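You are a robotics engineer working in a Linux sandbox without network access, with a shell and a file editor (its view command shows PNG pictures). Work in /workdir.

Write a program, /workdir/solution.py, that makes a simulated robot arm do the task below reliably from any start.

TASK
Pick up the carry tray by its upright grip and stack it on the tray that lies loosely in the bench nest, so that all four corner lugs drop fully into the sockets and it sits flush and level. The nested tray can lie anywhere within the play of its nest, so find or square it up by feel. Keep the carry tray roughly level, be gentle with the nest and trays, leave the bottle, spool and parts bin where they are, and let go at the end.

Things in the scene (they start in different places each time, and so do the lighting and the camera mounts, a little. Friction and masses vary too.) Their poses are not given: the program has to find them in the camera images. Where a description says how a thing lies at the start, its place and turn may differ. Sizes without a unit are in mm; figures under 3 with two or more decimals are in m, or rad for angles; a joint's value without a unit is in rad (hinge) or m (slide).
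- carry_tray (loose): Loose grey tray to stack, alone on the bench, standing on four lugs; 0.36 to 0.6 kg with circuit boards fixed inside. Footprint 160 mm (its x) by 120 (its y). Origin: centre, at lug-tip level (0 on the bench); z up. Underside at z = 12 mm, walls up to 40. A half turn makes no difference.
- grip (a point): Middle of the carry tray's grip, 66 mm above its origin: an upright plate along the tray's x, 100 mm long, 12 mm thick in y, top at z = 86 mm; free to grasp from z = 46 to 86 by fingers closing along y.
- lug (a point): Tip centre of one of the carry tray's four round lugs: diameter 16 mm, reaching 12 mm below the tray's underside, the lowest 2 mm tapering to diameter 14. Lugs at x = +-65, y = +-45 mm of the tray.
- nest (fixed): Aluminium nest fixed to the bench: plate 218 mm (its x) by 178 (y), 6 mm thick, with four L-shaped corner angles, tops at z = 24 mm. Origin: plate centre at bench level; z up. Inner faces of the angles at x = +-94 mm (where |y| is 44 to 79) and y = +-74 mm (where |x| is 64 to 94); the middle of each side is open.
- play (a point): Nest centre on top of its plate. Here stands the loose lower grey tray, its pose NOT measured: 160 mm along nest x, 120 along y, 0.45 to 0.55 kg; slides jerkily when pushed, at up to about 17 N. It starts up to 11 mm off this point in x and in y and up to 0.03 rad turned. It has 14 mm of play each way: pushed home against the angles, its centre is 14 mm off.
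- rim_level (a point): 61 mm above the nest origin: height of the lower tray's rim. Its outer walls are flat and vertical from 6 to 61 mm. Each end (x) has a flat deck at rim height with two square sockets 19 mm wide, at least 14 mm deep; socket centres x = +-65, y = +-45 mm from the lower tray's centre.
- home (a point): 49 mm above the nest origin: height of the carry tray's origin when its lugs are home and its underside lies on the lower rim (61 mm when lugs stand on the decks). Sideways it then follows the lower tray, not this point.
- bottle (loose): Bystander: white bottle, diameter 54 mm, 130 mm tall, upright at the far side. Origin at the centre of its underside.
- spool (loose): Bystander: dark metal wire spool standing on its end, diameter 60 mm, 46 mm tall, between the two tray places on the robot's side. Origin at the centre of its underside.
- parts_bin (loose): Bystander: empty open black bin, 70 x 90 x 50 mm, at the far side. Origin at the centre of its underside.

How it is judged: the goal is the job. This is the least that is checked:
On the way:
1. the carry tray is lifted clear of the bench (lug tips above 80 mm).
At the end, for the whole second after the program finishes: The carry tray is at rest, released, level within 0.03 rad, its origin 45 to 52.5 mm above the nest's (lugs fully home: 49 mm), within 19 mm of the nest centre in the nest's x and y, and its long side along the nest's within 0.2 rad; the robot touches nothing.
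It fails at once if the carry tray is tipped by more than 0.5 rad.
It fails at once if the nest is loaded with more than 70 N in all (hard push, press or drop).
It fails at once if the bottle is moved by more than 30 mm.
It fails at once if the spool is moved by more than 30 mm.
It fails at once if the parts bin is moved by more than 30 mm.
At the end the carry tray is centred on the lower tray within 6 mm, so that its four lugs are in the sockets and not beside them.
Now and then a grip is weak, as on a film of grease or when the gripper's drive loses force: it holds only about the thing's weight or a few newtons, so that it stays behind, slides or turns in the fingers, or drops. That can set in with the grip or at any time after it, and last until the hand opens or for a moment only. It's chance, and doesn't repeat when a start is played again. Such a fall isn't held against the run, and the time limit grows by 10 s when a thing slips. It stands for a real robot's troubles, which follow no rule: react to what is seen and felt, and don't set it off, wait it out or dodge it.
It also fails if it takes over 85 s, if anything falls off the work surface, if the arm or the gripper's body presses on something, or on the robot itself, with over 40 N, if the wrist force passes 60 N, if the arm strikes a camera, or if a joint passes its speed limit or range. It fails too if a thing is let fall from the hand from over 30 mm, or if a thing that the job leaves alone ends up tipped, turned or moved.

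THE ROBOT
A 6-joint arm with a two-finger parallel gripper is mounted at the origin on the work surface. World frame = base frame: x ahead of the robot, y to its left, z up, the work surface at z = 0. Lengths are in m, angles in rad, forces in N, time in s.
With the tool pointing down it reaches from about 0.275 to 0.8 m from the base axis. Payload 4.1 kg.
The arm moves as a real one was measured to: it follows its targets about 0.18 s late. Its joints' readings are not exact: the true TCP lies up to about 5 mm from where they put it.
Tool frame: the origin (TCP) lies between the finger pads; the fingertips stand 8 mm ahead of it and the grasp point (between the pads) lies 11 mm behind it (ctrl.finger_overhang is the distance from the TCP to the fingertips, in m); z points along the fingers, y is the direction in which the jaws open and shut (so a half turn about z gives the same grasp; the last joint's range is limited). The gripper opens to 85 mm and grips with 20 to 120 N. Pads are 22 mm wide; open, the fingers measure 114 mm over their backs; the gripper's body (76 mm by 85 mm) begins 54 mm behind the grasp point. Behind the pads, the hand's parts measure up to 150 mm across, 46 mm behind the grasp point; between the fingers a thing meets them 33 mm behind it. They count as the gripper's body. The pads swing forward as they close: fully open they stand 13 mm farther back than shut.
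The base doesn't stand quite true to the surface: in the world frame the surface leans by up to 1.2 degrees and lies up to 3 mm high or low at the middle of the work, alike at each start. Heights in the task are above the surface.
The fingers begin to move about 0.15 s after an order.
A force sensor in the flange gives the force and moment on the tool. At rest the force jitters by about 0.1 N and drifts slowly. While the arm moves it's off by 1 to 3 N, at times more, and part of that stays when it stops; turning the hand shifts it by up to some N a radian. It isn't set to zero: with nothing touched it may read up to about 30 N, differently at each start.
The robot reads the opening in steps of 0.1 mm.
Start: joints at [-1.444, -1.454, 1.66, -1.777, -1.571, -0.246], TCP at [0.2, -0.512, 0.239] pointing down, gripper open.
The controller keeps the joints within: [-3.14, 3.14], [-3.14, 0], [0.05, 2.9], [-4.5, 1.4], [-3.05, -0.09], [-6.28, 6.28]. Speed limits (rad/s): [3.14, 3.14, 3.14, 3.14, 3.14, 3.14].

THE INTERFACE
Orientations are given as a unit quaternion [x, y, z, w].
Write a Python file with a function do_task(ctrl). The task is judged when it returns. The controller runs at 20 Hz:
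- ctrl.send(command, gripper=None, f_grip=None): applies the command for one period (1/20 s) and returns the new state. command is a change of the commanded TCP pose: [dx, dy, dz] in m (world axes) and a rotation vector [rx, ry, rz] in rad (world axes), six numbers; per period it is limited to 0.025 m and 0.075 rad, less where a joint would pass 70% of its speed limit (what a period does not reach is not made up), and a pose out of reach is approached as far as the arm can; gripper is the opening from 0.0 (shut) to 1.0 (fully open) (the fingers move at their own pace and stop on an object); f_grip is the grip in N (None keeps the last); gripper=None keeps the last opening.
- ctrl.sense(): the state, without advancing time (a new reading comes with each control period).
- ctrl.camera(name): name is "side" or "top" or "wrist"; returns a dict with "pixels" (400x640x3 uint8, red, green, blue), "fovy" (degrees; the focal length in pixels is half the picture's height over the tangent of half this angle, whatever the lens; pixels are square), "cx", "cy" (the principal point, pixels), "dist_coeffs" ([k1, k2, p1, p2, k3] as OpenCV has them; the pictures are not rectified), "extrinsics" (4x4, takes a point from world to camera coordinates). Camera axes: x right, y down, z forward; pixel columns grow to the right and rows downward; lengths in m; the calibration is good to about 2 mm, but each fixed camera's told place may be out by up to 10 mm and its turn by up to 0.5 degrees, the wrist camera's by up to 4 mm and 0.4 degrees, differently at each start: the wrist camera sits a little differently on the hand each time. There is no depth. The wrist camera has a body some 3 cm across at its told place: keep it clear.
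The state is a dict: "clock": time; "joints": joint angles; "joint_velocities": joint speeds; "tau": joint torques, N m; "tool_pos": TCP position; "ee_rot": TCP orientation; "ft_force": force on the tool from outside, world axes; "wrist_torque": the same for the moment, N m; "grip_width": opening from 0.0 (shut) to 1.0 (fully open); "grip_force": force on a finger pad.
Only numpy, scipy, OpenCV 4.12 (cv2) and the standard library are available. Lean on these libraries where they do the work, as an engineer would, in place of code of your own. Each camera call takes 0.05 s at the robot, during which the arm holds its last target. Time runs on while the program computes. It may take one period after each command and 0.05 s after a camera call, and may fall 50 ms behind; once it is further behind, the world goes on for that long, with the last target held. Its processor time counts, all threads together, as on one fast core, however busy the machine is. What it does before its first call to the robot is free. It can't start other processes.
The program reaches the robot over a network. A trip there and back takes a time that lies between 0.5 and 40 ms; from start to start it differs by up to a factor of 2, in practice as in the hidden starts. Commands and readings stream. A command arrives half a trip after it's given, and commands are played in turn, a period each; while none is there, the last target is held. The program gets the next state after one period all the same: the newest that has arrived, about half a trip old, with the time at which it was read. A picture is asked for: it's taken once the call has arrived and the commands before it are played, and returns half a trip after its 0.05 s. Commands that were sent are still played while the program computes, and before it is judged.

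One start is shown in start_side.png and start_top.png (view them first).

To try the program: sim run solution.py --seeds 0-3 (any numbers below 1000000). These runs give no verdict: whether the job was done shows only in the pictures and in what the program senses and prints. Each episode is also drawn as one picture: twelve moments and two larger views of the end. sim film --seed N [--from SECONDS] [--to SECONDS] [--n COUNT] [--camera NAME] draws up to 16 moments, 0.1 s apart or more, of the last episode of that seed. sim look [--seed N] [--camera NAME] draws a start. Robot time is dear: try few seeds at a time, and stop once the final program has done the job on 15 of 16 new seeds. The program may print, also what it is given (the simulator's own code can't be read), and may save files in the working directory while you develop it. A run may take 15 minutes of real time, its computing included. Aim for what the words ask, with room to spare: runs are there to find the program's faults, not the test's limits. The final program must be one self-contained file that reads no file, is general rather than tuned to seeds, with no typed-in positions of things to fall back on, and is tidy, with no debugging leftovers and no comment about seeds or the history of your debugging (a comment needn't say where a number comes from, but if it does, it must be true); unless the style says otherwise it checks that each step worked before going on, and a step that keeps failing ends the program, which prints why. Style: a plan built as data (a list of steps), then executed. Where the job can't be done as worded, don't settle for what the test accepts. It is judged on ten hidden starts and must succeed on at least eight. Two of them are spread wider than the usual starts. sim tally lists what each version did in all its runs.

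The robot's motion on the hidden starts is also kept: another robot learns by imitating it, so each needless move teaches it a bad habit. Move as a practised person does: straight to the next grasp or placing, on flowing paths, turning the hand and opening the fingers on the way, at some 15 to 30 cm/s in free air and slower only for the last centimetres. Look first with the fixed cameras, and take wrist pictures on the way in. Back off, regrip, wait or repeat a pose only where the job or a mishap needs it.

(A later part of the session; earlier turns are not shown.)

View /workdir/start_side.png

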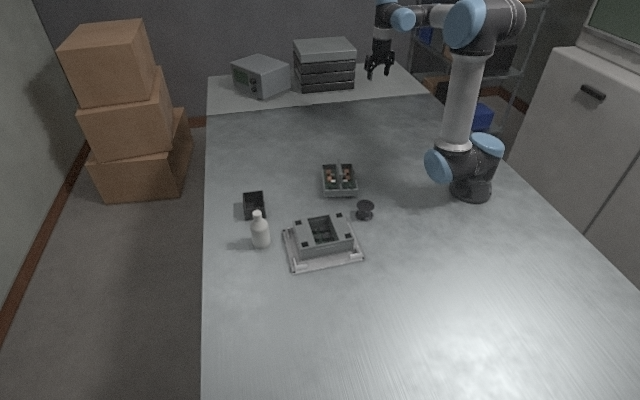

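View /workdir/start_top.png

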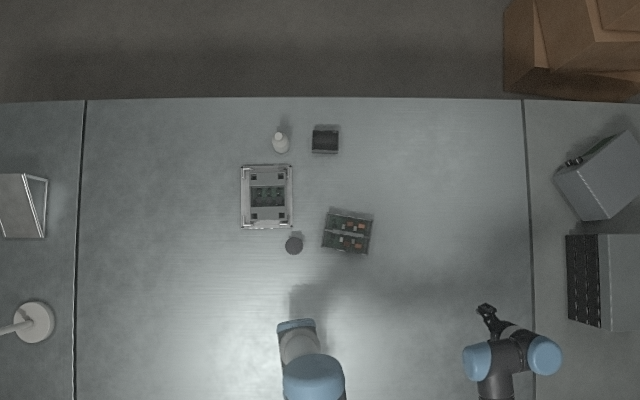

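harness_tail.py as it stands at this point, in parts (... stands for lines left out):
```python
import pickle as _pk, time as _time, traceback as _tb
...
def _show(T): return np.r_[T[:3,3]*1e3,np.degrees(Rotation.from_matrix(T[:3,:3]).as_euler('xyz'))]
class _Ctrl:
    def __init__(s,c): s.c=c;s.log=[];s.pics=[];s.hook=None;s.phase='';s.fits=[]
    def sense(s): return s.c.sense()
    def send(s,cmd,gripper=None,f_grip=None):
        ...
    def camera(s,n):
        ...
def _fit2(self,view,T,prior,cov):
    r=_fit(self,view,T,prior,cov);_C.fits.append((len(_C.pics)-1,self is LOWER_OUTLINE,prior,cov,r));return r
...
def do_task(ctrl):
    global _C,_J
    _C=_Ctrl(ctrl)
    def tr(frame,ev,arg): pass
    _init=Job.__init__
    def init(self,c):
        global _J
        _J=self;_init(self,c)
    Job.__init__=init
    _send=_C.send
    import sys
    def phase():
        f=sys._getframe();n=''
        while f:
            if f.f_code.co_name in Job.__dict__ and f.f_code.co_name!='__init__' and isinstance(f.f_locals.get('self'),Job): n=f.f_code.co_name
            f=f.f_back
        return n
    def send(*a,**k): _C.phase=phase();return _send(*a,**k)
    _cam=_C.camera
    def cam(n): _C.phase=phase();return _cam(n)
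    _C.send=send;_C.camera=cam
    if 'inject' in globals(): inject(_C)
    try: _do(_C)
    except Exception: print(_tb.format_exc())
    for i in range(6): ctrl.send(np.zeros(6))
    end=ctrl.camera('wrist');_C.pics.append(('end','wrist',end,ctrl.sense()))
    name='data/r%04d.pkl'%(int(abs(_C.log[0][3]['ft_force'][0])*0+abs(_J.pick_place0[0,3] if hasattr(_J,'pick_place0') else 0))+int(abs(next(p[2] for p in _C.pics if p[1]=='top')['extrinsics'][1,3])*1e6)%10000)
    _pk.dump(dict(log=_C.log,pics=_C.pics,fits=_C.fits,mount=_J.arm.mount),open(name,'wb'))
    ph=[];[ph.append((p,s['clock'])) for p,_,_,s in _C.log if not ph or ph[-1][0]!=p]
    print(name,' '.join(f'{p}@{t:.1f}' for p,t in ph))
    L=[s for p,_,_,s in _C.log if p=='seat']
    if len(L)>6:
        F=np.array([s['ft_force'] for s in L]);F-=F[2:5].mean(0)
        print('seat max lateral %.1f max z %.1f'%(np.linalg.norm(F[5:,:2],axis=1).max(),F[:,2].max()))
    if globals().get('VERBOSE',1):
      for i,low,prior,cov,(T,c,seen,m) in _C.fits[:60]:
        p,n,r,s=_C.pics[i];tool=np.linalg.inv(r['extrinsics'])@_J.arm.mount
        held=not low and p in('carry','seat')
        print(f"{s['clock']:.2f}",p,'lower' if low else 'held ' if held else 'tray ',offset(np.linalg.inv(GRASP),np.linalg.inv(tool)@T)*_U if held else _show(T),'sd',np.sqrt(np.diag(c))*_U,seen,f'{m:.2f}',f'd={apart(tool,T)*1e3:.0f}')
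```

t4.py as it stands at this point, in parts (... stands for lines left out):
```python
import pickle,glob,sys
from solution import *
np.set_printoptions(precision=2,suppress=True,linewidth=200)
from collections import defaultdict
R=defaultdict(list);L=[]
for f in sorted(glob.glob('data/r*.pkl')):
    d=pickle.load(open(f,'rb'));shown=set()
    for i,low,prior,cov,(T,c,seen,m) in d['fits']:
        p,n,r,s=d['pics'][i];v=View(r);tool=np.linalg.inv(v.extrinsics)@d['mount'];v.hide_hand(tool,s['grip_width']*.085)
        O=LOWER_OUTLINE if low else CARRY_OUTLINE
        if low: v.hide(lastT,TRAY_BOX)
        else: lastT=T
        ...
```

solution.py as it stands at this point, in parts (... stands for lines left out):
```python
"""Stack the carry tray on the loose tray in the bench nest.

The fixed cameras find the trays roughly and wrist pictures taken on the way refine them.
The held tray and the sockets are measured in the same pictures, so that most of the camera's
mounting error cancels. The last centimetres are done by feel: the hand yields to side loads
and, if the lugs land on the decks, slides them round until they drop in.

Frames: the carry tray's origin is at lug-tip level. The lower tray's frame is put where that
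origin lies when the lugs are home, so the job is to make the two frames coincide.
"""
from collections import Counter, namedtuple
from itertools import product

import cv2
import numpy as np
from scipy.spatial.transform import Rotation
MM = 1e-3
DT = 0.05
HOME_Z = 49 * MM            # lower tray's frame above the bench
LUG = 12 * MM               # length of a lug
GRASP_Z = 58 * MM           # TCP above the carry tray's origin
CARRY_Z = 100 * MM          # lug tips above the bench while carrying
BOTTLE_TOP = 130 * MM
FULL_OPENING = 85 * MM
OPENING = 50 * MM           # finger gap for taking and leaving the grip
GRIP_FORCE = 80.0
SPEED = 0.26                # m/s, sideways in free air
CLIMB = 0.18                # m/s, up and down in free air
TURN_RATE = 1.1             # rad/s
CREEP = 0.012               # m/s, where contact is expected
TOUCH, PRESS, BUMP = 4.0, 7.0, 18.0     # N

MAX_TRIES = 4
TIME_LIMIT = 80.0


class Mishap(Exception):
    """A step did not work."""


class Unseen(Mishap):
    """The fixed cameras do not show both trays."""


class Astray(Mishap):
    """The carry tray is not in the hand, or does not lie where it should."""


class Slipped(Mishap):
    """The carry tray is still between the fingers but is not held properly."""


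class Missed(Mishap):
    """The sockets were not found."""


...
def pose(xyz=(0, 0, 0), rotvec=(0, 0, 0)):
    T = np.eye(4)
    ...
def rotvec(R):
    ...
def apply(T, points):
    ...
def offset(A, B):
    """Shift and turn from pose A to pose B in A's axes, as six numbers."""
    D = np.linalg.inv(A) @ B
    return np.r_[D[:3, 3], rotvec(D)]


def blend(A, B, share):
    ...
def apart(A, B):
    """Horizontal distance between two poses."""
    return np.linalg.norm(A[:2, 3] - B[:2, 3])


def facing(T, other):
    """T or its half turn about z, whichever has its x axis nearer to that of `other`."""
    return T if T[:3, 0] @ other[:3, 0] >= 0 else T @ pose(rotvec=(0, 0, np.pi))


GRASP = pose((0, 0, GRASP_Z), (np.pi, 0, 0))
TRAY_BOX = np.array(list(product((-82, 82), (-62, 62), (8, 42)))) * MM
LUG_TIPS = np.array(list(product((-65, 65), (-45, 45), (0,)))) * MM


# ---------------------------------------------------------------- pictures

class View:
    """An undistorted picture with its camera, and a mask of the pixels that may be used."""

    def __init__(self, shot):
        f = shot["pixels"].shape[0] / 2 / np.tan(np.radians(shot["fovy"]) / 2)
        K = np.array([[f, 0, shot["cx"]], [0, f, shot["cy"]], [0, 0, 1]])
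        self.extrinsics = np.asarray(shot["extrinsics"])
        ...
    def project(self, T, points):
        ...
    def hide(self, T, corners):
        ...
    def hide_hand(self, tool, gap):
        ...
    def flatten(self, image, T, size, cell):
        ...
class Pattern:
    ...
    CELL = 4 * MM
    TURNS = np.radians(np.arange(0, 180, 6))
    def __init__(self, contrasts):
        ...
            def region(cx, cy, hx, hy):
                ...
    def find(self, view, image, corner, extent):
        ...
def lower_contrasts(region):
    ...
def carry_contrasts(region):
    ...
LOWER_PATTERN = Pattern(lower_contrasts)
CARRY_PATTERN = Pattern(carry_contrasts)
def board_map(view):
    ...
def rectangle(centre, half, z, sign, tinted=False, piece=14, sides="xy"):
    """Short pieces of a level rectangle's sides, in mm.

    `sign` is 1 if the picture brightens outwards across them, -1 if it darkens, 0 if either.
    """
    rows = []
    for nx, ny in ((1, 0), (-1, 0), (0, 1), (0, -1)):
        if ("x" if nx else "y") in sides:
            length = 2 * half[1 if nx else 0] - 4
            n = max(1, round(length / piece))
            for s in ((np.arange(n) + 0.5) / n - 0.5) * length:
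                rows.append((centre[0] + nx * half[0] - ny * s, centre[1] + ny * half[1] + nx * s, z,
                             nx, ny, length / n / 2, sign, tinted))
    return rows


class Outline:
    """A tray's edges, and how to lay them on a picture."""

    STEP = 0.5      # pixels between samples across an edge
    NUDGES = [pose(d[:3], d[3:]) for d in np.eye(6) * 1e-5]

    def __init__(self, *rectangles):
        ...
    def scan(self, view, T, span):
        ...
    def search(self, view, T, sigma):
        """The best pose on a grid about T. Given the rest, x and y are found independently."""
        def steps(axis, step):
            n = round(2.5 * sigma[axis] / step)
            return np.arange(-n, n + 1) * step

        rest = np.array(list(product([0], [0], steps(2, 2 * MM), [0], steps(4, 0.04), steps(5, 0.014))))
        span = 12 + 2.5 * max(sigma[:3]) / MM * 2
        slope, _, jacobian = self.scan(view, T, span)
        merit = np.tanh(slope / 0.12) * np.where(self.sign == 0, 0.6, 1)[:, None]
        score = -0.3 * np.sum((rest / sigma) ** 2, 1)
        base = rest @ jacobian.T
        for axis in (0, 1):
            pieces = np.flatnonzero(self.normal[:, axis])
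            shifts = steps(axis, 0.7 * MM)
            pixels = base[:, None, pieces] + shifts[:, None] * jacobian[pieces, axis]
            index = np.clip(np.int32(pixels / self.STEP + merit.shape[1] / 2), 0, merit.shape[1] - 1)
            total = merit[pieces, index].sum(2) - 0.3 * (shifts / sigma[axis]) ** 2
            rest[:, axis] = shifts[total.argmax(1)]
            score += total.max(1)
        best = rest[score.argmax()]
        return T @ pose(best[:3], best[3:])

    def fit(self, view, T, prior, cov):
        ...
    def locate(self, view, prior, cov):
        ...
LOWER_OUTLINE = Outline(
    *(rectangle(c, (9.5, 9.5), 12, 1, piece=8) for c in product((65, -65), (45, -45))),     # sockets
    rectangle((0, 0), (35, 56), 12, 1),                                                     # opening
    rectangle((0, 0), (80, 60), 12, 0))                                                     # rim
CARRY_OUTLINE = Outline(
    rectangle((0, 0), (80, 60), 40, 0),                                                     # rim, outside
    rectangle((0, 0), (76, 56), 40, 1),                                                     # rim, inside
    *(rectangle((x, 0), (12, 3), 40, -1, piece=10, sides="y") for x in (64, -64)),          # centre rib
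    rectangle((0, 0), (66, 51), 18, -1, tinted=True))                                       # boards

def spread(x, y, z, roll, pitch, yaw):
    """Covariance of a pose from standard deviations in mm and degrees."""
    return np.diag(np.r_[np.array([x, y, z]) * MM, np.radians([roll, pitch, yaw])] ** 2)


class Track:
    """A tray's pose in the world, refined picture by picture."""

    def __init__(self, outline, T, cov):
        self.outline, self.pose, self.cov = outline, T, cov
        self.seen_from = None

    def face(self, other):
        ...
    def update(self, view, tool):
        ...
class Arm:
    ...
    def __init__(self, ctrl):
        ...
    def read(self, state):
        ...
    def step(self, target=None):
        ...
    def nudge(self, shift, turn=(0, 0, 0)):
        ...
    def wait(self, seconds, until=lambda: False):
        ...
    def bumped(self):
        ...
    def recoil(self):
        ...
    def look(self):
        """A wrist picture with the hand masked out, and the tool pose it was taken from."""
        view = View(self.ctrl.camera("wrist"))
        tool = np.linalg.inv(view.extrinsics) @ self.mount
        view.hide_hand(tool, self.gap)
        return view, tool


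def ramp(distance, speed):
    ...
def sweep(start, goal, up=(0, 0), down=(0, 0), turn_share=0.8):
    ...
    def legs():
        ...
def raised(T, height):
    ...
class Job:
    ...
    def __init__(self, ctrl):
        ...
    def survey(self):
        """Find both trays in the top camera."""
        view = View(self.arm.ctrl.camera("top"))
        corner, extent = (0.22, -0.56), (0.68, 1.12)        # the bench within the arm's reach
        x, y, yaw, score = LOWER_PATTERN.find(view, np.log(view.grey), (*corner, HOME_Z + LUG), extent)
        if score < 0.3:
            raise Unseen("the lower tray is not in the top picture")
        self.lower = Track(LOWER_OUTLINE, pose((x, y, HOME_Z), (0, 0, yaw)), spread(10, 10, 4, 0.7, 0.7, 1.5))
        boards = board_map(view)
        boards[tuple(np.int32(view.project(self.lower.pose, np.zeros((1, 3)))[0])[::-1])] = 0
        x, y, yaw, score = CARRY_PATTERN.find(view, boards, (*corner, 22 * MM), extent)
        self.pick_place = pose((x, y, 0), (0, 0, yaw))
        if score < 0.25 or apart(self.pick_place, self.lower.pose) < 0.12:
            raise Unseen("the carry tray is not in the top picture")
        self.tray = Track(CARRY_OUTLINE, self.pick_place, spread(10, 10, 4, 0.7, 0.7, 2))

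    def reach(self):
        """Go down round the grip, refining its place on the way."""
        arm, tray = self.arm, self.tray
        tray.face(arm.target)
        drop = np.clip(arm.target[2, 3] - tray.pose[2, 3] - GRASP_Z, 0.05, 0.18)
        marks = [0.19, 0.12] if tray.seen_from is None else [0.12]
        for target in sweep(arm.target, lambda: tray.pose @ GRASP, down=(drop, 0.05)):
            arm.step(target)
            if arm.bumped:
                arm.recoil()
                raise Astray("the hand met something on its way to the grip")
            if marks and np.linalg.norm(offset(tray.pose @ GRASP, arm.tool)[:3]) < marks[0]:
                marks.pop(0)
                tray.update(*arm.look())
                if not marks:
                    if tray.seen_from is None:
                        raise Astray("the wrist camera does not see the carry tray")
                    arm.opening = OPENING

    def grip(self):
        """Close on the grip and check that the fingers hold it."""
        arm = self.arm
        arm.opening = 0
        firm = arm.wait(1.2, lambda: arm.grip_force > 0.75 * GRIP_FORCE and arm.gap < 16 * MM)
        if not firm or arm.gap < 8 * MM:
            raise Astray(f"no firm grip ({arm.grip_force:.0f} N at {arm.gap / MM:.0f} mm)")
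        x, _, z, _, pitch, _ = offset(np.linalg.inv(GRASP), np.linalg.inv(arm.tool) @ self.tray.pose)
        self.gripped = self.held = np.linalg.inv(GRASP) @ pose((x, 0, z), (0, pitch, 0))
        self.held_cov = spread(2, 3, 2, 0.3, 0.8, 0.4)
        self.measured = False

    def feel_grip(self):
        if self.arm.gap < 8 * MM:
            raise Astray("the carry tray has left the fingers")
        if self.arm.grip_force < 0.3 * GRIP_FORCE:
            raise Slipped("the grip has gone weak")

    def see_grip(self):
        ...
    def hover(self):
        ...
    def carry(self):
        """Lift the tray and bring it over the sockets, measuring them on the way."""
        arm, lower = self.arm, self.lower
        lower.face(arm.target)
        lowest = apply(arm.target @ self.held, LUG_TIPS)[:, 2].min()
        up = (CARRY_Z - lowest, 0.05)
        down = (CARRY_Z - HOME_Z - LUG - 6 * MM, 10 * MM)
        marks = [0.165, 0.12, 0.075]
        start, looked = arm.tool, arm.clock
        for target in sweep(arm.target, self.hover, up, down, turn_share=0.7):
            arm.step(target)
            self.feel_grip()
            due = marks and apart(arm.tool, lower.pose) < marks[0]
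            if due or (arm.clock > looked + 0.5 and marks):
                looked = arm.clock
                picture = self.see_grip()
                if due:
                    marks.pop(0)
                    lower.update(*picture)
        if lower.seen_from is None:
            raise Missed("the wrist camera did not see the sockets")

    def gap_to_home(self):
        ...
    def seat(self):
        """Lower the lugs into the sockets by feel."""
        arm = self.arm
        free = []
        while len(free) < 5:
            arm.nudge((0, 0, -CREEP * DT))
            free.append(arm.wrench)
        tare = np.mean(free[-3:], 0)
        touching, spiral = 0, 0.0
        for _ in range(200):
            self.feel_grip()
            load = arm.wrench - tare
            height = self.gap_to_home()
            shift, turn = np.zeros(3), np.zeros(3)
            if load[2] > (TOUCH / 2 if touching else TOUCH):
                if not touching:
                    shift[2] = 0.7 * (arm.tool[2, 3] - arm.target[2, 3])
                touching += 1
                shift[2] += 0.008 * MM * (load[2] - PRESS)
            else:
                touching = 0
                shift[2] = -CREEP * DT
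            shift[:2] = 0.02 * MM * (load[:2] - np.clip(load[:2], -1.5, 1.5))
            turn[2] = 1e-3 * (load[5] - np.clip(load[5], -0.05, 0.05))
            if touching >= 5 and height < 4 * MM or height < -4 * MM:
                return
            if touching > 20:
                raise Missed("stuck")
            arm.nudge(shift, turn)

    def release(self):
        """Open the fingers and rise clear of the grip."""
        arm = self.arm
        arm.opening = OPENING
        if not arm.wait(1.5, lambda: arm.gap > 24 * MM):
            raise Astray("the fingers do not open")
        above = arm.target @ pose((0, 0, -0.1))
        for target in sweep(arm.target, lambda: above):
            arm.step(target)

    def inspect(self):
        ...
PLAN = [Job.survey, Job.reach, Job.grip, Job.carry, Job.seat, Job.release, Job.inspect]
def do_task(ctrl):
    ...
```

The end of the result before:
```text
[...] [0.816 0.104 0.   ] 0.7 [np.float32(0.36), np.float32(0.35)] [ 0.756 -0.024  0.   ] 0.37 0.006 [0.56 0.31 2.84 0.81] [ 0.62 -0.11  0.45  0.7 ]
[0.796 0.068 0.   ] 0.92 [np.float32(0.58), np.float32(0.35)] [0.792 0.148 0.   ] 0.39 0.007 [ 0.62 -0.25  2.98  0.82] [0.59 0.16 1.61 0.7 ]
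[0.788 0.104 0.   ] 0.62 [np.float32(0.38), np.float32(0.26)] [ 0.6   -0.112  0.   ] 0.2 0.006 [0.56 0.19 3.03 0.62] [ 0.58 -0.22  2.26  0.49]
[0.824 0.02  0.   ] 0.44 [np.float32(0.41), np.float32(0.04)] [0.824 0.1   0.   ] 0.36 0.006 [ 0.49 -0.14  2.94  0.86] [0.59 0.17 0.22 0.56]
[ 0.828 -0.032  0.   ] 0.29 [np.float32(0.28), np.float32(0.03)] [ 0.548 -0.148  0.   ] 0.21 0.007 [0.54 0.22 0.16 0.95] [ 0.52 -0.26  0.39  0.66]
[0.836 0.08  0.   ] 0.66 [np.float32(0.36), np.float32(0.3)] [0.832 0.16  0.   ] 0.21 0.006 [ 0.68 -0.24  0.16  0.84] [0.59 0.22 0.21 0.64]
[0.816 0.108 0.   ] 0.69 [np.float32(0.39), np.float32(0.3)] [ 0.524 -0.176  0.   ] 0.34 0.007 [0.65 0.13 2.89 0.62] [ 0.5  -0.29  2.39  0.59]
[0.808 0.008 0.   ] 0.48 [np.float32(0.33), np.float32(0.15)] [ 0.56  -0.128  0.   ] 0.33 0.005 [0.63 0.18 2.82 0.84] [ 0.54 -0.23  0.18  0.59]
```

```bash
cd /workdir; cat > solution.py <<'E'
"""Stack the carry tray on the loose tray in the bench nest.

The fixed cameras find the trays roughly and wrist pictures taken on the way refine them.
The held tray and the sockets are measured in the same pictures, so that most of the camera's
mounting error cancels. The last centimetres are done by feel: the hand yields to side loads
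and, if the lugs land on the decks, slides them round until they drop in.

Frames: the carry tray's origin is at lug-tip level. The lower tray's frame is put where that
origin lies when the lugs are home, so the job is to make the two frames coincide.
"""
from collections import Counter, namedtuple
from itertools import product

import cv2
import numpy as np
from scipy.spatial.transform import Rotation

MM = 1e-3
DT = 0.05

HOME_Z = 49 * MM            # lower tray's frame above the bench
LUG = 12 * MM               # length of a lug
BOARD_Z = 22 * MM           # circuit boards and their parts above the carry tray's origin
GRASP_Z = 58 * MM           # TCP above the carry tray's origin
HOVER_Z = LUG + 6 * MM      # above home, where the feeling begins
HOME_TOLERANCE = 4 * MM     # in height
CARRY_Z = 100 * MM          # lug tips above the bench while carrying...
OVER_BOTTLE_Z = 150 * MM    # ...and when the way passes close to the bottle
FULL_OPENING = 85 * MM
OPENING = 50 * MM           # finger gap for taking and leaving the grip
EMPTY_GAP = 8 * MM          # below this the 12 mm grip is not between the fingers
GRIP_FORCE = 80.0

SPEED = 0.26                # m/s, sideways in free air
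CLIMB = 0.18                # m/s, up and down in free air
TURN_RATE = 0.95            # rad/s
CREEP = 0.012               # m/s, where contact is expected
TOUCH = 4.5                 # N, a load that counts as contact
PRESS = 8.0                 # N, kept on the lugs while feeling
BUMP = 12.0                 # N, a load that stops a free move

MAX_TRIES = 4               # per step


class Mishap(Exception):
    """A step did not work."""


class Unseen(Mishap):
    """The fixed cameras do not show both trays."""


class Astray(Mishap):
    """The carry tray is not in the hand, or does not lie where it should."""


class Slipped(Mishap):
    """The carry tray is still between the fingers but is not held properly."""


class Missed(Mishap):
    """The carry tray is held but the sockets were not found."""


# ---------------------------------------------------------------- geometry

def pose(xyz=(0, 0, 0), turn=(0, 0, 0)):
    T = np.eye(4)
    T[:3, :3] = Rotation.from_rotvec(turn).as_matrix()
    T[:3, 3] = xyz
    return T


def rotvec(T):
    return Rotation.from_matrix(T[:3, :3]).as_rotvec()


def apply(T, points):
    return points @ T[:3, :3].T + T[:3, 3]


def offset(A, B):
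    """Shift and turn from pose A to pose B in A's axes, as six numbers."""
    D = np.linalg.inv(A) @ B
    return np.r_[D[:3, 3], rotvec(D)]


def blend(A, B, share):
    d = offset(A, B) * share
    return A @ pose(d[:3], d[3:])


def apart(A, B):
    """Horizontal distance between two poses."""
    return np.linalg.norm(A[:2, 3] - B[:2, 3])


def level(T, height):
    """The level pose at `height` with T's place and heading."""
    return pose((*T[:2, 3], height), (0, 0, np.arctan2(T[1, 0], T[0, 0])))


def facing(T, other):
    """T or its half turn about z, whichever has its x axis nearer to that of `other`."""
    return T if T[:3, 0] @ other[:3, 0] >= 0 else T @ pose(turn=(0, 0, np.pi))


def spread(x, y, z, roll, pitch, yaw):
    """Covariance of a pose from standard deviations in mm and degrees."""
    return np.diag(np.r_[np.array([x, y, z]) * MM, np.radians([roll, pitch, yaw])] ** 2)


GRASP = pose((0, 0, GRASP_Z), (np.pi, 0, 0))        # the tool in the carry tray's frame
TRAY_BOX = np.array(list(product((-82, 82), (-62, 62), (8, 42)))) * MM
LUG_TIPS = np.array(list(product((-65, 65), (-45, 45), (0,)))) * MM


def lowest_lug(T):
    return apply(T, LUG_TIPS)[:, 2].min()


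# ---------------------------------------------------------------- pictures

class View:
    """An undistorted picture with its camera, and a mask of the pixels that may be used."""

    def __init__(self, shot):
        f = shot["pixels"].shape[0] / 2 / np.tan(np.radians(shot["fovy"]) / 2)
        K = np.array([[f, 0, shot["cx"]], [0, f, shot["cy"]], [0, 0, 1]])
        self.camera = np.linalg.inv(shot["extrinsics"])
        self.matrix = K @ np.asarray(shot["extrinsics"])[:3]
        self.rgb = np.float32(cv2.undistort(shot["pixels"], K, np.asarray(shot["dist_coeffs"]))) + 10
        self.grey = cv2.cvtColor(self.rgb, cv2.COLOR_RGB2GRAY)
        self.free = np.zeros_like(self.grey)
        self.free[5:-5, 5:-5] = 1

    def project(self, T, points):
        q = apply(self.matrix @ T, points)
        return q[..., :2] / q[..., 2:]

    def hide(self, T, corners):
        cv2.fillConvexPoly(self.free, cv2.convexHull(np.int32(self.project(T, corners))), 0)

    def hide_hand(self, tool, gap):
        """Mask the fingers and their links, outlined in mm on the plane of the hand's front."""
        half = gap / 2 / MM
        tip = 5 - 13 * (gap / FULL_OPENING) ** 2
        finger = [(0.6 * half - 4, -80), (half - 4, tip), (half + 15, tip), (half + 15, -80)]
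        links = [(half, -80), (half, tip - 39), (half + 36, tip - 39), (half / 2 + 62, -80)]
        for side, part in product((1, -1), (finger, links)):
            self.hide(tool, np.array([(12, side * y, z) for y, z in part]) * MM)

    def boards(self):
        """How much each pixel is coloured like a circuit board (green or orange), from 0 to 1."""
        red, green, blue = cv2.split(cv2.GaussianBlur(self.rgb, None, 0.8))
        tint = np.maximum(red, green) / blue
        return np.clip((tint / np.median(tint[::8, ::8]) - 1) / 0.15, 0, 1) * self.free


class Window:
    """A grid of cells on the bench, for plan views."""

    CELL = 4 * MM

    def __init__(self, centre, half):
        xs, ys = (np.arange(c - h, c + h, self.CELL) for c, h in zip(centre, half))
        self.xy = np.dstack(np.meshgrid(xs, ys))

    def plan(self, view, image, height):
        """Resample an image of `view` on the level plane at `height`."""
        uv = view.project(pose((0, 0, height)), np.dstack([self.xy, 0 * self.xy[..., 0]]))
        return cv2.remap(image, np.float32(uv), None, cv2.INTER_LINEAR, borderMode=cv2.BORDER_REPLICATE)

    def away_from(self, T, distance):
        return np.linalg.norm(self.xy - T[:2, 3], axis=2) > distance


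WORKSPACE = Window((0.56, 0), (0.34, 0.56))         # the bench in front of the arm, within its reach


class Pattern:
    """A tray's coarse plan view: pairs of regions of which the first is the brighter."""

    TURNS = np.radians(np.arange(0, 180, 6))

    def __init__(self, contrasts):
        n, fine = 57, 4
        axis = (np.arange(n * fine) - (n * fine - 1) / 2) * Window.CELL / fine / MM
        u, v = np.meshgrid(axis, axis)
        self.kernels = []
        for c, s in zip(np.cos(self.TURNS), np.sin(self.TURNS)):
            def region(cx, cy, hx, hy):
                return (abs(abs(c * u + s * v) - cx) < hx) & (abs(abs(c * v - s * u) - cy) < hy)
            self.kernels.append([
                cv2.resize(np.float32(high / high.sum() - low / low.sum()), (n, n),
                           interpolation=cv2.INTER_AREA) * fine ** 2
                for high, low in contrasts(region)])

    def find(self, window, plan, allowed=True):
        """The best match in a plan view, as a pose on the bench, and its contrast."""
        scores = np.array([np.min([cv2.filter2D(plan, -1, k) for k in kernels], 0)
                           for kernels in self.kernels]) * allowed
        k, row, col = np.unravel_index(scores.argmax(), scores.shape)
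        a, b, c = (scores[(k + d) % len(scores), row, col] for d in (-1, 0, 1))
        yaw = (k + 0.5 * (c - a) / max(2 * b - a - c, 1e-9)) * self.TURNS[1]
        return pose((*window.xy[row, col], 0), (0, 0, yaw)), b


def lower_contrasts(region):
    decks = region(58, 0, 21, 59) & ~region(65, 45, 11, 11)
    return [(decks, region(65, 45, 8, 8)), (decks, region(0, 0, 33, 52))]


def carry_contrasts(region):
    around = region(0, 0, 90, 72) & ~region(0, 0, 72, 55)
    return [(region(0, 29, 66, 22), around | region(0, 0, 70, 5))]


LOWER_PATTERN = Pattern(lower_contrasts)
CARRY_PATTERN = Pattern(carry_contrasts)


def find_bottle(views, allowed):
    """The bottle's rough place as the brightest blob common to the views, or None."""
    score = 0
    for view in views:
        plan = np.uint8(np.clip(80 * np.log(WORKSPACE.plan(view, view.grey, 80 * MM) / 12), 0, 255))
        blob = (cv2.GaussianBlur(np.float32(plan), None, 2) - cv2.medianBlur(plan, 35)) / 80
        score = score + cv2.dilate(np.maximum(blob, 0), np.ones((7, 7)))
    _, best, _, (col, row) = cv2.minMaxLoc(cv2.GaussianBlur(score * allowed, None, 2))
    return WORKSPACE.xy[row, col] if best > 0.2 else None


def rectangle(centre, half, z, sign, piece=14, sides="xy"):
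    """Short pieces of a level rectangle's sides, in mm.

    `sign` is 1 if the picture brightens outwards across them, -1 if it darkens, 0 if either.
    """
    rows = []
    for nx, ny in ((1, 0), (-1, 0), (0, 1), (0, -1)):
        if ("x" if nx else "y") in sides:
            length = 2 * half[1 if nx else 0] - 4
            n = max(1, round(length / piece))
            for s in ((np.arange(n) + 0.5) / n - 0.5) * length:
                x, y = centre[0] + nx * half[0] - ny * s, centre[1] + ny * half[1] + nx * s
                rows.append((x, y, z, nx, ny, length / n / 2, sign))
    return rows


Fit = namedtuple("Fit", "pose cov match")


class Outline:
    """A tray's edges, and how to lay them on a picture."""

    STEP = 0.5          # pixels between samples across an edge
    CONTRAST = 0.15     # relative change of brightness that makes a clear edge
    NUDGES = [pose(d[:3], d[3:]) for d in np.eye(6) * 1e-5]

    def __init__(self, *rectangles):
        x, y, z, nx, ny, half, self.sign = np.array(sum(rectangles, []), float).T
        self.mid = np.c_[x, y, z] * MM
        self.normal = np.c_[nx, ny, 0 * x]
        along = np.c_[-ny, nx, 0 * x] * half[:, None] * MM
        self.points = self.mid[:, None] + np.linspace(-1, 1, 9)[:, None] * along[:, None]

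    def scan(self, view, T, span):
        """With the tray at T, for each piece: the edge strength within `span` pixels across it,
        whether it is in view, and how many pixels it moves across with each pose coordinate."""
        uv = view.project(T, self.points)
        mid = uv[:, 4]
        tangent = uv[:, -1] - uv[:, 0]
        normal = tangent[:, ::-1] * (-1, 1) / np.linalg.norm(tangent, axis=1, keepdims=True)
        outward = view.project(T, self.mid + self.normal * MM) - mid
        normal *= np.sign(np.sum(normal * outward, 1, keepdims=True))
        n = int(span / self.STEP) + 2
        across = np.arange(-n, n + 1) * self.STEP
        grid = np.float32(uv[:, :, None] + across[:, None] * normal[:, None, None])
        grey, free = (cv2.remap(image, grid.reshape(len(mid), -1, 2), None, cv2.INTER_LINEAR)
                      .reshape(grid.shape[:3]).mean(1) for image in (view.grey, view.free))
        slope = 2 * (grey[:, 4:] - grey[:, :-4]) / (grey[:, 4:] + grey[:, :-4] + 1e-6)
        slope = np.where(self.sign[:, None] == 0, abs(slope), slope * self.sign[:, None])
        clear = np.minimum(free[:, 4:], free[:, :-4]) > 0.99
        jacobian = np.stack([np.sum((view.project(T @ d, self.mid) - mid) * normal, 1)
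                             for d in self.NUDGES], 1) / 1e-5
        return np.maximum(slope, 0) * clear, clear[:, n - 2], jacobian

    def search(self, view, T, sigma):
        """The best pose on a grid about T. Given the rest, x and y are found independently."""
        def steps(axis, finest, most=4):
            step = max(finest, 2.5 * sigma[axis] / most)
            n = round(2.5 * sigma[axis] / step)
            return np.arange(-n, n + 1) * step

        trials = np.array(list(product([0], [0], steps(2, 2 * MM), [0], steps(4, 0.04), steps(5, 0.014))))
        slope, _, jacobian = self.scan(view, T, 12 + 5 * max(sigma[:3]) / MM)
        merit = np.tanh(slope / self.CONTRAST) * np.where(self.sign == 0, 0.6, 1)[:, None]
        score = -0.3 * np.sum((trials / sigma) ** 2, 1)
        base = trials @ jacobian.T
        for axis in (0, 1):
            pieces = np.flatnonzero(self.normal[:, axis])
            shifts = steps(axis, 0.7 * MM, most=30)
            pixels = base[:, None, pieces] + shifts[:, None] * jacobian[pieces, axis]
            index = np.clip(np.int32(pixels / self.STEP + merit.shape[1] / 2), 0, merit.shape[1] - 1)
            total = merit[pieces, index].sum(2) - 0.3 * (shifts / sigma[axis]) ** 2
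            trials[:, axis] = shifts[total.argmax(1)]
            score += total.max(1)
        best = trials[score.argmax()]
        return T @ pose(best[:3], best[3:])

    def fit(self, view, T, prior, cov):
        """Robust Gauss-Newton from T, finding the edges anew at each step."""
        info = np.linalg.inv(cov)
        rows = np.arange(len(self.mid))
        for span in (4, 3, 2, 2, 2):
            slope, seen, J = self.scan(view, T, span)
            across = (np.arange(slope.shape[1]) * self.STEP - span)[1:-1]
            a, b, c = slope[:, :-2], slope[:, 1:-1], slope[:, 2:]
            peaks = b * ((b >= a) & (b > c)) * np.exp(-(across / span) ** 2)
            k = peaks.argmax(1)
            a, b, c = a[rows, k], b[rows, k], c[rows, k]
            miss = across[k] + 0.5 * self.STEP * (c - a) / np.maximum(2 * b - a - c, 1e-6)
            match = seen * (peaks[rows, k] > 0.02) * np.tanh(b / self.CONTRAST) / (1 + (3 * miss / span) ** 2)
            weight = match / 0.5 ** 2
            H = info + J.T @ (J * weight[:, None])
            d = np.linalg.solve(H, J.T @ (weight * miss) - info @ offset(prior, T))
            T = T @ pose(d[:3], d[3:])
        return Fit(T, np.linalg.inv(H), match.sum() / max(seen.sum(), 36))

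    def locate(self, view, priors, cov):
        """Measure the tray near the likeliest of the poses `priors`. None if it is at none."""
        sigma = np.sqrt(np.diag(cov))
        best = None
        for prior in priors:
            T = self.search(view, prior, sigma)
            if max(sigma[:2]) > 3 * MM:
                T = self.search(view, T, np.minimum(sigma, [2 * MM, 2 * MM, 3 * MM, 1, 0.02, 0.012]))
            fit = self.fit(view, T, prior, cov)
            if fit.match > (best.match if best else 0.5):
                best = fit
                if best.match > 0.7:
                    break
        return best


SOCKETS = [rectangle(centre, (9.5, 9.5), 12, 1, piece=8) for centre in product((65, -65), (45, -45))]
LOWER_RIM = [rectangle((0, 0), (80, 60), 12, 0), rectangle((0, 0), (35, 56), 12, 1)]
CARRY_RIM = [rectangle((0, 0), (80, 60), 40, 0), rectangle((0, 0), (76, 56), 40, 1)]
CENTRE_RIB = [rectangle((x, 0), (12, 3.5), 40, -1, piece=10, sides="y") for x in (64, -64)]
LOWER_OUTLINE = Outline(*SOCKETS, *LOWER_RIM)
CARRY_OUTLINE = Outline(*CARRY_RIM, *CENTRE_RIB)


def resting_poses(view, guess):
    """Ways in which a fallen tray may lie with its boards where `guess` has them in the picture."""
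    eye = view.camera[:3, 3]
    ray = guess[:3, 3] + (0, 0, BOARD_Z) - eye
    tilts = sorted(product(np.arange(-4, 5) * 0.15, repeat=2), key=np.linalg.norm)
    for tilt, support in product(tilts, (0, 27 * MM, 55 * MM)):
        if np.linalg.norm(tilt) < 0.65:
            T = level(guess, 0) @ pose(turn=(*tilt, 0))
            boards = T[:3, 2] * BOARD_Z
            T[:3, 3] = eye + ray * (support - lowest_lug(T) + boards[2] - eye[2]) / ray[2] - boards
            yield T


def slipped_poses(held):
    """Ways in which the tray may have slid and turned between the pads, in the tool frame."""
    for pitch, slide in product(sorted(np.arange(-5, 6) * 0.1, key=abs), (0, 12 * MM, 24 * MM)):
        yield pose(turn=(0, pitch, 0)) @ pose((0, 0, slide)) @ held


class Track:
    """A tray's pose in the world, refined picture by picture."""

    def __init__(self, outline, T, cov, seen_from=None):
        self.outline, self.pose, self.cov, self.seen_from = outline, T, cov, seen_from

    def face(self, other):
        T = facing(self.pose, other)
        turn = np.kron(np.eye(2), self.pose[:3, :3].T @ T[:3, :3])
        self.pose, self.cov = T, turn @ self.cov @ turn

    def update(self, view, tool):
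        cov = self.cov
        if self.seen_from is not None:
            # Calibration errors make an earlier picture less true the farther the hand has moved.
            d = offset(self.seen_from, tool)
            drift = 0.3 + 10 * np.linalg.norm(d[:3]) + 3 * np.linalg.norm(d[3:])
            cov = cov + spread(drift, drift, drift / 2, 0.1, 0.1, 0.2)
        fit = self.outline.locate(view, [self.pose], cov)
        if fit:
            self.pose, self.cov, self.seen_from = fit.pose, fit.cov, tool


# ---------------------------------------------------------------- motion

class Arm:
    """The controller, with its latest readings and the pose it has been told to reach."""

    def __init__(self, ctrl):
        self.ctrl = ctrl
        self.read(ctrl.sense())
        self.target = self.tool.copy()
        self.opening = FULL_OPENING
        self.usual_force = self.wrench[:3]
        self.mount = np.asarray(ctrl.camera("wrist")["extrinsics"]) @ self.tool

    def read(self, state):
        self.tool = pose(state["tool_pos"], Rotation.from_quat(state["ee_rot"]).as_rotvec())
        self.wrench = np.r_[state["ft_force"], state["wrist_torque"]]
        self.gap = state["grip_width"] * FULL_OPENING
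        self.grip_force = state["grip_force"]

    def nudge(self, shift=(0, 0, 0), turn=(0, 0, 0)):
        """Move the target in world axes and let one period pass."""
        moved = pose(self.target[:3, 3] + shift, turn)
        moved[:3, :3] = moved[:3, :3] @ self.target[:3, :3]
        self.target = moved
        self.usual_force = 0.9 * self.usual_force + 0.1 * self.wrench[:3]
        self.read(self.ctrl.send(np.r_[shift, turn], gripper=self.opening / FULL_OPENING, f_grip=GRIP_FORCE))

    def step(self, target):
        """One period towards a pose, within the controller's limits."""
        shift = target[:3, 3] - self.target[:3, 3]
        turn = rotvec(target @ np.linalg.inv(self.target))
        share = 1 / max(1, np.linalg.norm(shift) / 0.024, np.linalg.norm(turn) / 0.072)
        self.nudge(shift * share, turn * share)

    def wait(self, seconds, until=lambda: False):
        for _ in range(round(seconds / DT)):
            if until():
                break
            self.nudge()
        return until()

    def look(self):
        """A wrist picture with the hand masked out, and the tool pose it was taken from."""
        view = View(self.ctrl.camera("wrist"))
        tool = view.camera @ self.mount
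        view.hide_hand(tool, self.gap)
        return view, tool

    def follow(self, path, mishap, wants_picture=lambda: False):
        """Run along a path, yielding after each period a picture or None. A bump raises `mishap`."""
        for target in path:
            if wants_picture():
                # The target stands still during a picture: running ahead evens out the speed.
                self.step(blend(target, next(path, target), 0.5))
                yield self.look()
            else:
                self.step(target)
                yield None
            if np.linalg.norm(self.wrench[:3] - self.usual_force) > BUMP:
                # The arm lags, so take back the part of the command it has not yet followed.
                stop = self.tool
                for _ in range(4):
                    self.step(stop)
                self.usual_force = self.wrench[:3]
                raise mishap("bumped into something")

    def move(self, path, mishap):
        for _ in self.follow(path, mishap):
            pass


def ramp(seconds):
    """Progress from 0 to 1, period by period: steady for `seconds`, with a soft start and stop."""
    rate = np.convolve(np.ones(1 + int(seconds / DT)), np.hanning(11)[1:-1])
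    return np.cumsum(rate) / rate.sum()


def sweep(start, goal, up=(0, 0), down=(0, 0), axis=(0, 0, 1)):
    """Tool poses of one flowing move: up, across while turning, and down along `axis`.

    `up` and `down` each give a length and the part of it that must be travelled straight; the
    rest overlaps with the move across. `goal` is a function, as pictures refine it on the way.
    """
    aim = goal()
    lift, sink = np.array([0, 0, up[0]]), np.asarray(axis) * down[0]
    turn_share = 0.7        # of the time across, so that the last pictures have the final heading
    seconds = max(np.linalg.norm(aim[:3, 3] + sink - lift - start[:3, 3]) / SPEED,
                  np.linalg.norm(offset(start, aim)[3:]) / TURN_RATE / turn_share)
    rise, across, fall, turn = map(ramp, (up[0] / CLIMB, seconds, down[0] / CLIMB, seconds * turn_share))
    leave = np.searchsorted(rise * up[0], up[1])
    arrive = max(leave, leave + len(across) - 2 - np.searchsorted(fall * down[0], down[0] - down[1]))
    channels = ((rise, 0), (across, leave), (fall, arrive), (turn, leave))
    periods = max(len(profile) + delay for profile, delay in channels)
    for i in range(periods):
        aim = blend(aim, goal(), max(0.25, 1 / (periods - i)))
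        risen, crossed, fallen, turned = (np.interp(i - delay, np.arange(len(profile)), profile, left=0)
                                          for profile, delay in channels)
        T = blend(start, aim, turned)
        way = aim[:3, 3] + sink - lift - start[:3, 3]
        T[:3, 3] = start[:3, 3] + risen * lift + crossed * way - fallen * sink
        yield T


def spiral(radius=7.5 * MM, pitch=3 * MM, speed=0.008):
    """Sideways steps, one per period, along a spiral that starts where the hand is."""
    r = np.sqrt(np.arange(0, np.pi * radius ** 2 / pitch, speed * DT) * pitch / np.pi)
    angle = 2 * np.pi * r / pitch
    return iter(np.diff(np.c_[r * np.cos(angle), r * np.sin(angle)], axis=0))


def deadband(value, width):
    return value - np.clip(value, -width, width)


# ---------------------------------------------------------------- the job

class Job:
    """The steps of the job, and what is known so far."""

    def __init__(self, ctrl):
        self.arm = Arm(ctrl)
        self.tray = self.lower = None       # Tracks of the two trays
        self.bottle = None                  # its place on the bench, if it was seen
        self.free_place = None              # where the carry tray first stood
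        self.gripped = self.held = None     # the tray in the tool frame: as gripped, and as last seen
        self.done = False

    # Steps of the plan

    def survey(self):
        """Find the trays and the bottle in the fixed cameras."""
        top, side = (View(self.arm.ctrl.camera(name)) for name in ("top", "side"))
        nest, contrast = LOWER_PATTERN.find(WORKSPACE, WORKSPACE.plan(top, np.log(top.grey), HOME_Z + LUG))
        if contrast < 0.25:
            raise Unseen("the lower tray is not in the top picture")
        off_nest = WORKSPACE.away_from(nest, 0.125)
        tray, contrast = CARRY_PATTERN.find(WORKSPACE, WORKSPACE.plan(top, top.boards(), BOARD_Z), off_nest)
        if contrast < 0.2:
            raise Unseen("the carry tray is not in the top picture")
        far_side = WORKSPACE.xy[..., 0] > (nest[0, 3] + tray[0, 3]) / 2 + 0.06
        self.bottle = find_bottle((top, side), far_side & off_nest & WORKSPACE.away_from(tray, 0.095))
        self.lower = Track(LOWER_OUTLINE, level(nest, HOME_Z), spread(11, 11, 4, 0.7, 0.7, 1.5))
        self.tray = Track(CARRY_OUTLINE, tray, spread(11, 11, 4, 0.7, 0.7, 2))
        self.free_place = tray

    def reach(self):
        """Go down round the grip, refining its place on the way."""
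        arm, tray = self.arm, self.tray
        tray.face(arm.target)
        drop = np.clip(arm.target[2, 3] - (tray.pose @ GRASP)[2, 3], 0, 0.18)
        marks = [0.19, 0.12] if tray.seen_from is None else [0.11] if drop > 0.11 else []

        def picture_due():
            return marks and np.linalg.norm(offset(tray.pose @ GRASP, arm.tool)[:3]) < marks[0]

        path = sweep(arm.target, lambda: tray.pose @ GRASP, down=(drop, min(drop, 0.05)), axis=tray.pose[:3, 2])
        for picture in arm.follow(path, Astray, picture_due):
            if picture:
                marks.pop(0)
                tray.update(*picture)
            if not marks:
                if tray.seen_from is None:
                    raise Astray("the wrist camera does not see the carry tray")
                arm.opening = OPENING

    def grip(self):
        """Close on the grip and check that the fingers hold it."""
        arm = self.arm
        arm.opening = 0
        firm = arm.wait(1.0, lambda: arm.grip_force > 0.7 * GRIP_FORCE and arm.gap < 16 * MM)
        if not firm or arm.gap < EMPTY_GAP:
            raise Astray(f"no firm grip: {arm.grip_force:.0f} N at {arm.gap / MM:.0f} mm")
        # The pads centre and square the grip, which leaves three freedoms.
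        x, _, z, _, pitch, _ = offset(np.linalg.inv(GRASP), np.linalg.inv(arm.tool) @ self.tray.pose)
        self.gripped = self.held = np.linalg.inv(GRASP) @ pose((x, 0, z), (0, pitch, 0))

    def carry(self):
        """Lift the tray and bring it over the sockets, measuring them on the way."""
        arm, lower = self.arm, self.lower
        lower.face(arm.target)
        height = self.carry_height()
        if apart(arm.target, lower.pose) < 0.14:
            # The held tray would hide the sockets: go a little to the side first.
            side = np.sign(offset(lower.pose, self.free_place)[1])
            beside = level(lower.pose @ pose((0, side * 0.145, 0)), height)
            self.haul(sweep(arm.target, lambda: self.holding_at(beside), self.climb(height)), [])
        drop = height - HOME_Z - HOVER_Z
        path = sweep(arm.target, lambda: self.holding_at(lower.pose @ pose((0, 0, HOVER_Z))),
                     self.climb(height), (drop, drop - 23 * MM))
        self.haul(path, [0.14, 0.08, 0.015])
        if lower.seen_from is None:
            raise Missed("the wrist camera did not see the sockets")

    def seat(self):
        """Lower the lugs into the sockets by feel."""
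        tare = self.start_creeping()
        steps = spiral()
        for _ in range(8):
            self.creep(tare, self.lower.pose[2, 3])
            if not self.see_grip(*self.arm.look()):
                raise Astray("the carry tray shifted in the fingers on the lower tray")
            if self.is_home(self.tray.pose):
                return
            if self.arm.wrench[2] - tare[2] < TOUCH / 2:
                raise Astray("the carry tray slides in the fingers on the lower tray")
            if not self.slide(tare, steps):
                break
        raise Missed("the lugs do not find the sockets")

    def let_go(self):
        """Open the fingers."""
        self.arm.opening = max(self.arm.opening, OPENING)
        self.held = None
        if not self.arm.wait(1.5, lambda: self.arm.gap > 24 * MM):
            raise Astray("the fingers do not open")

    def withdraw(self):
        """Rise clear of the grip."""
        above = self.arm.target @ pose((0, 0, -0.09))
        self.arm.move(sweep(self.arm.target, lambda: above), Astray)

    def inspect(self):
        """Check that the released tray lies flush and level on the lower one."""
        view, _ = self.arm.look()
        fit = CARRY_OUTLINE.locate(view, [self.tray.pose], spread(2.5, 2.5, 4, 1.5, 1.5, 1))
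        if not (fit and self.is_home(fit.pose)):
            raise Astray("the carry tray does not lie flush on the lower tray")
        self.done = True

    # Steps after a mishap

    def put_down(self):
        """Stand a badly held tray on the bench again, where it is known to be free."""
        arm = self.arm
        arm.wait(0.2)
        view, tool = arm.look()
        self.feel_grip()
        fit = CARRY_OUTLINE.locate(view, (tool @ T for T in slipped_poses(self.gripped)),
                                   spread(3, 2.5, 3, 0.3, 1.7, 0.4))
        if fit:
            self.tray.pose, self.held = fit.pose, np.linalg.inv(tool) @ fit.pose
            if lowest_lug(fit.pose) < self.tray_support(fit.pose) + 10 * MM:
                return
        hover = 10 * MM if fit else 35 * MM
        place = facing(level(self.free_place, hover), arm.target)
        if apart(arm.target @ self.held, place) < 15 * MM:
            path = sweep(arm.target, lambda: self.holding_at(place))
        else:
            height = self.carry_height()
            path = sweep(arm.target, lambda: self.holding_at(place), self.climb(height),
                         (height - hover, height - hover - 35 * MM))
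        for _ in arm.follow(path, Slipped):
            self.feel_grip()
        self.creep(self.start_creeping(), -5 * MM)
        self.tray.pose = arm.tool @ self.held

    def find_again(self):
        """Find the loose carry tray with the wrist camera: from here if possible, else from above."""
        arm = self.arm
        arm.wait(0.3)
        view, tool = arm.look()
        fit = CARRY_OUTLINE.locate(view, [self.tray.pose], spread(5, 5, 5, 2, 2, 2))
        if not fit:
            arm.opening = FULL_OPENING
            above = facing(level(self.tray.pose, 0.17), arm.target) @ pose((-0.02, 0, 0)) @ GRASP
            up = max(above[2, 3] - arm.target[2, 3], 0)
            arm.move(sweep(arm.target, lambda: above, (up, min(up, 0.05))), Astray)
            arm.wait(0.2)
            view, tool = arm.look()
            window = Window(self.tray.pose[:2, 3], (0.3, 0.3))
            guess, _ = CARRY_PATTERN.find(window, window.plan(view, view.boards(), BOARD_Z))
            fit = CARRY_OUTLINE.locate(view, resting_poses(view, guess), spread(5, 5, 6, 4, 4, 2.5))
            if not fit:
                self.tray.pose = guess
                raise Astray("the carry tray is not found")
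        self.tray = Track(CARRY_OUTLINE, fit.pose, fit.cov, tool)
        self.done = self.is_home(fit.pose) and tool[2, 3] - fit.pose[2, 3] > 0.11
        self.doubt_lower()

    def doubt_lower(self):
        """The lower tray may have been pushed: have it measured afresh."""
        self.lower = Track(LOWER_OUTLINE, self.lower.pose, spread(11, 11, 4, 0.7, 0.7, 2))

    # Parts of steps

    def holding_at(self, T):
        """The tool pose that puts the held tray at T."""
        return T @ np.linalg.inv(self.held)

    def is_home(self, T):
        d = offset(facing(self.lower.pose, T), T)
        return (np.hypot(*d[:2]) < 18 * MM and abs(d[2]) < HOME_TOLERANCE
                and np.hypot(*d[3:5]) < 0.06 and abs(d[5]) < 0.15)

    def tray_support(self, T):
        """Height of what is beneath the lugs of a tray at T."""
        return HOME_Z + LUG if apart(T, self.lower.pose) < 15 * MM else 0

    def carry_height(self):
        """Low, unless the bottle may be within the tray's sweep between its two places."""
        way = np.linspace(self.free_place[:2, 3], self.lower.pose[:2, 3], 30)
        clear = self.bottle is not None and np.linalg.norm(way - self.bottle, axis=1).min() > 0.142
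        return CARRY_Z if clear else OVER_BOTTLE_Z

    def climb(self, height):
        """The rise that takes the lowest lug to `height`, and the part of it to go straight."""
        rise = max(height - lowest_lug(self.arm.target @ self.held), 0)
        return rise, max(rise - 45 * MM, min(rise / 2, 18 * MM))

    def feel_grip(self):
        if self.arm.gap < EMPTY_GAP:
            if self.arm.tool[2, 3] > self.tray.pose[2, 3] + GRASP_Z + 0.06:
                self.tray.pose = self.arm.tool @ self.held
            raise Astray("the carry tray has left the fingers")

    def see_grip(self, view, tool):
        """Measure the tray in the hand and mask it in the picture. False if it has moved much."""
        fit = CARRY_OUTLINE.locate(view, [tool @ self.gripped], spread(2.5, 2.5, 3.5, 0.3, 1.5, 0.4))
        if fit:
            self.tray.pose, self.held = fit.pose, np.linalg.inv(tool) @ fit.pose
            view.hide(fit.pose, TRAY_BOX)
        return bool(fit)

    def haul(self, path, marks):
        """Follow a path with the tray, watching the grip. Pictures are taken at lift-off, after a
        lapse of the grip's force, and at the distances `marks` from the lower tray."""
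        arm = self.arm
        lift_off = arm.tool[2, 3] + 14 * MM
        weak, lapsed = 0, False

        def mark_due():
            return marks and apart(arm.tool, self.lower.pose) < marks[0]

        def picture_due():
            return mark_due() or arm.tool[2, 3] > lift_off or (lapsed and not weak)

        for picture in arm.follow(path, Slipped, picture_due):
            self.feel_grip()
            if picture:
                if not self.see_grip(*picture):
                    raise Slipped("the carry tray has moved in the fingers")
                if mark_due():
                    marks.pop(0)
                    self.lower.update(*picture)
                lift_off, lapsed = np.inf, False
            weak = weak + 1 if arm.grip_force < 0.7 * GRIP_FORCE else 0
            lapsed = lapsed or weak > 0
            if weak > 5 and apart(arm.tool, self.lower.pose) > 0.08:
                raise Slipped("the grip has gone weak")

    def start_creeping(self):
        """Begin a slow descent and return the wrench it gives with nothing touched."""
        readings = []
        for _ in range(5):
            self.arm.nudge((0, 0, -CREEP * DT))
            readings.append(self.arm.wrench)
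        return np.median(readings[2:], 0)

    def creep(self, tare, floor):
        """Descend, yielding to side loads, until the tray rests on something or is below `floor`."""
        arm = self.arm
        touching = 0
        for _ in range(round(6 / DT)):
            self.feel_grip()
            load = arm.wrench - tare
            height = (arm.tool @ self.held)[2, 3] - floor
            if touching >= (4 if height < HOME_TOLERANCE else 14) or height < -HOME_TOLERANCE:
                return
            if load[2] < (TOUCH / 2 if touching else TOUCH):
                touching, dz = 0, -CREEP * DT
            elif touching:
                touching, dz = touching + 1, 0.008 * MM * (load[2] - PRESS)
            else:
                touching, dz = 1, 0.7 * (arm.tool[2, 3] - arm.target[2, 3])
            arm.nudge((*0.025 * MM * deadband(load[:2], 1.5), dz), (0, 0, 1e-3 * deadband(load[5], 0.05)))

    def slide(self, tare, steps):
        """Slide the lugs over the decks under light pressure. True when they give way or catch."""
        arm = self.arm
        for step in steps:
            self.feel_grip()
            load = arm.wrench - tare
            if load[2] < 0.4 * PRESS or np.hypot(*load[:2]) > 1.2 * PRESS:
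                arm.nudge((*(arm.tool - arm.target)[:2, 3], 0))
                return True
            arm.nudge((*step, 0.01 * MM * (load[2] - PRESS)))
        return False


# ---------------------------------------------------------------- the plan

PLACE = [Job.carry, Job.seat, Job.let_go, Job.withdraw, Job.inspect]
FETCH = [Job.reach, Job.grip]
PLAN = [Job.survey, *FETCH, *PLACE]
RECOVERY = {
    Unseen: PLAN,
    Astray: [Job.let_go, Job.find_again, *FETCH, *PLACE],
    Slipped: [Job.put_down, Job.let_go, Job.find_again, *FETCH, *PLACE],
    Missed: [Job.doubt_lower, *PLACE],
}


def do_task(ctrl):
    job = Job(ctrl)
    steps = list(PLAN)
    failures = Counter()
    while not job.done:
        step = steps.pop(0)
        try:
            step(job)
        except Mishap as mishap:
            failures[step] += 1
            print(f"{step.__name__}: {mishap}")
            if failures[step] >= MAX_TRIES:
                print(f"Giving up: {step.__name__} failed {MAX_TRIES} times.")
                return
            steps = list(RECOVERY[type(mishap)])
    print("The carry tray is stacked.")
E
python3 - <<'E'
s=open('/workdir/harness_tail.py').read()
s=s.replace("for i,low,prior,cov,(T,c,seen,m) in _C.fits[:60]:","best={}\n      for f in _C.fits:\n        if (f[0],f[1]) not in best or f[4][2]>best[f[0],f[1]][4][2]: best[f[0],f[1]]=f\n      for i,low,prior,cov,(T,c,m) in best.values():")
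s=s.replace(",seen,f'{m:.2f}'",",f'{m:.2f}'").replace("'sd',np.sqrt(np.diag(c))*_U,","").replace("p in('carry','seat')","p in('carry','seat','put_down')")
s=s.replace("_fit(self,view,T,prior,cov);_C.fits.append((len(_C.pics)-1,self is LOWER_OUTLINE,prior,cov,r))","_fit(self,view,T,prior,cov);_C.fits.append((len(_C.pics)-1,self is LOWER_OUTLINE,prior,cov,tuple(r)))")
s=s.replace("print('seat max lateral %.1f max z %.1f'%(np.linalg.norm(F[5:,:2],axis=1).max(),F[:,2].max()))","k=int(np.argmax(F[:,2]>4));print('seat: lateral before contact %.1f, max lateral %.1f, max z %.1f, first contact %.1f mm above the end'%(np.linalg.norm(F[4:max(k,5),:2],axis=1).max(),np.linalg.norm(F[5:,:2],axis=1).max(),F[:,2].max(),1e3*(L[k]['tool_pos'][2]-L[-1]['tool_pos'][2])),'bottle',_J.bottle,_J.carry_height())")
open('/workdir/harness_tail.py','w').write(s)
E
cat > t6.py <<'E'
# offline: robustness of locate to prior errors, on all logged pictures
import pickle,glob,time
from solution import *
np.set_printoptions(precision=2,suppress=True,linewidth=200)
rng=np.random.default_rng(0);U=np.array([1e3,1e3,1e3,57.3,57.3,57.3])
from collections import defaultdict
R=defaultdict(list)
for f in sorted(glob.glob('data/r*.pkl')):
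    d=pickle.load(open(f,'rb'));first=set()
    for i,low,prior,cov,res in d['fits']:
        T=res[0];p,n,r,s=d['pics'][i]
        if p not in('reach','carry') or res[-1]<.5: continue
        v=View(r);tool=v.camera@d['mount'];v.hide_hand(tool,s['grip_width']*.085)
        if low: v.hide(lastT,TRAY_BOX)
        else: lastT=T
        O=LOWER_OUTLINE if low else CARRY_OUTLINE
        kind='lower%d'%(apart(tool,T)>.09) if low else 'held' if p=='carry' else 'tray'
        if kind=='held' and (kind,i%3)!=('held',0): continue
        cov=spread(2.5,2.5,3.5,.3,1.5,.4) if kind=='held' else spread(11,11,4,.7,.7,2)
        lim=np.array([4,4,7,.5,2.5,.6] if kind=='held' else [22,22,8,1.2,1.2,3.5])/U
        for k in range(10):
            e=rng.uniform(-1,1,6)*lim;t=time.process_time()
            fit=O.locate(v,[T@pose(e[:3],e[3:])],cov);t=time.process_time()-t
            err=offset(T,fit.pose)*U if fit else np.full(6,np.nan)
            # far-off prior: must be rejected
            e2=e.copy();e2[rng.integers(2)]=rng.choice([-1,1])*(rng.uniform(.012,.03) if kind=='held' else rng.uniform(.04,.07))
            if kind=='held' and k%2: e2=e.copy();e2[2]=-rng.uniform(.013,.03);e2[4]=rng.uniform(-.3,.3)
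            P=T@pose(e2[:3],e2[3:]);g=O.locate(v,[P],cov)
            wrong=g.match if g and np.abs(offset(T,g.pose)[:3]).max()>.002 else 0
            R[kind].append(np.r_[err,fit.match if fit else 0,t,wrong])
for k,a in R.items():
    a=np.array(a);ok=~np.isnan(a[:,0])
    print(k,len(a),'miss',(~ok).sum(),'bad',(np.abs(a[ok,:2]).max(1)>1.2).sum(),'rms',np.sqrt((a[ok,:6]**2).mean(0)),'match',np.percentile(a[ok,6],[0,10,50]),'ms',(a[:,7].mean()*1e3).round(),'false',(a[:,8]>0).sum(),np.sort(a[:,8])[-4:])
E
python3 t6.py
```

```text
tray 80 miss 0 bad 0 rms [0.2  0.15 0.21 0.23 0.16 0.04] match [0.64 0.65 0.74] ms 26.0 false 2 [0.   0.   0.56 0.57]
held 70 miss 0 bad 0 rms [0.1  0.08 0.08 0.23 0.11 0.04] match [0.69 0.72 0.77] ms 8.0 false 17 [0.62 0.63 0.64 0.64]
lower1 80 miss 0 bad 0 rms [0.16 0.35 0.44 0.35 0.24 0.15] match [0.63 0.64 0.73] ms 28.0 false 3 [0.   0.5  0.52 0.53]
lower0 40 miss 7 bad 7 rms [10.31  0.86  1.8   0.54  0.49  0.22] match [0.51 0.53 0.69] ms 28.0 false 1 [0.   0.   0.   0.53]
```

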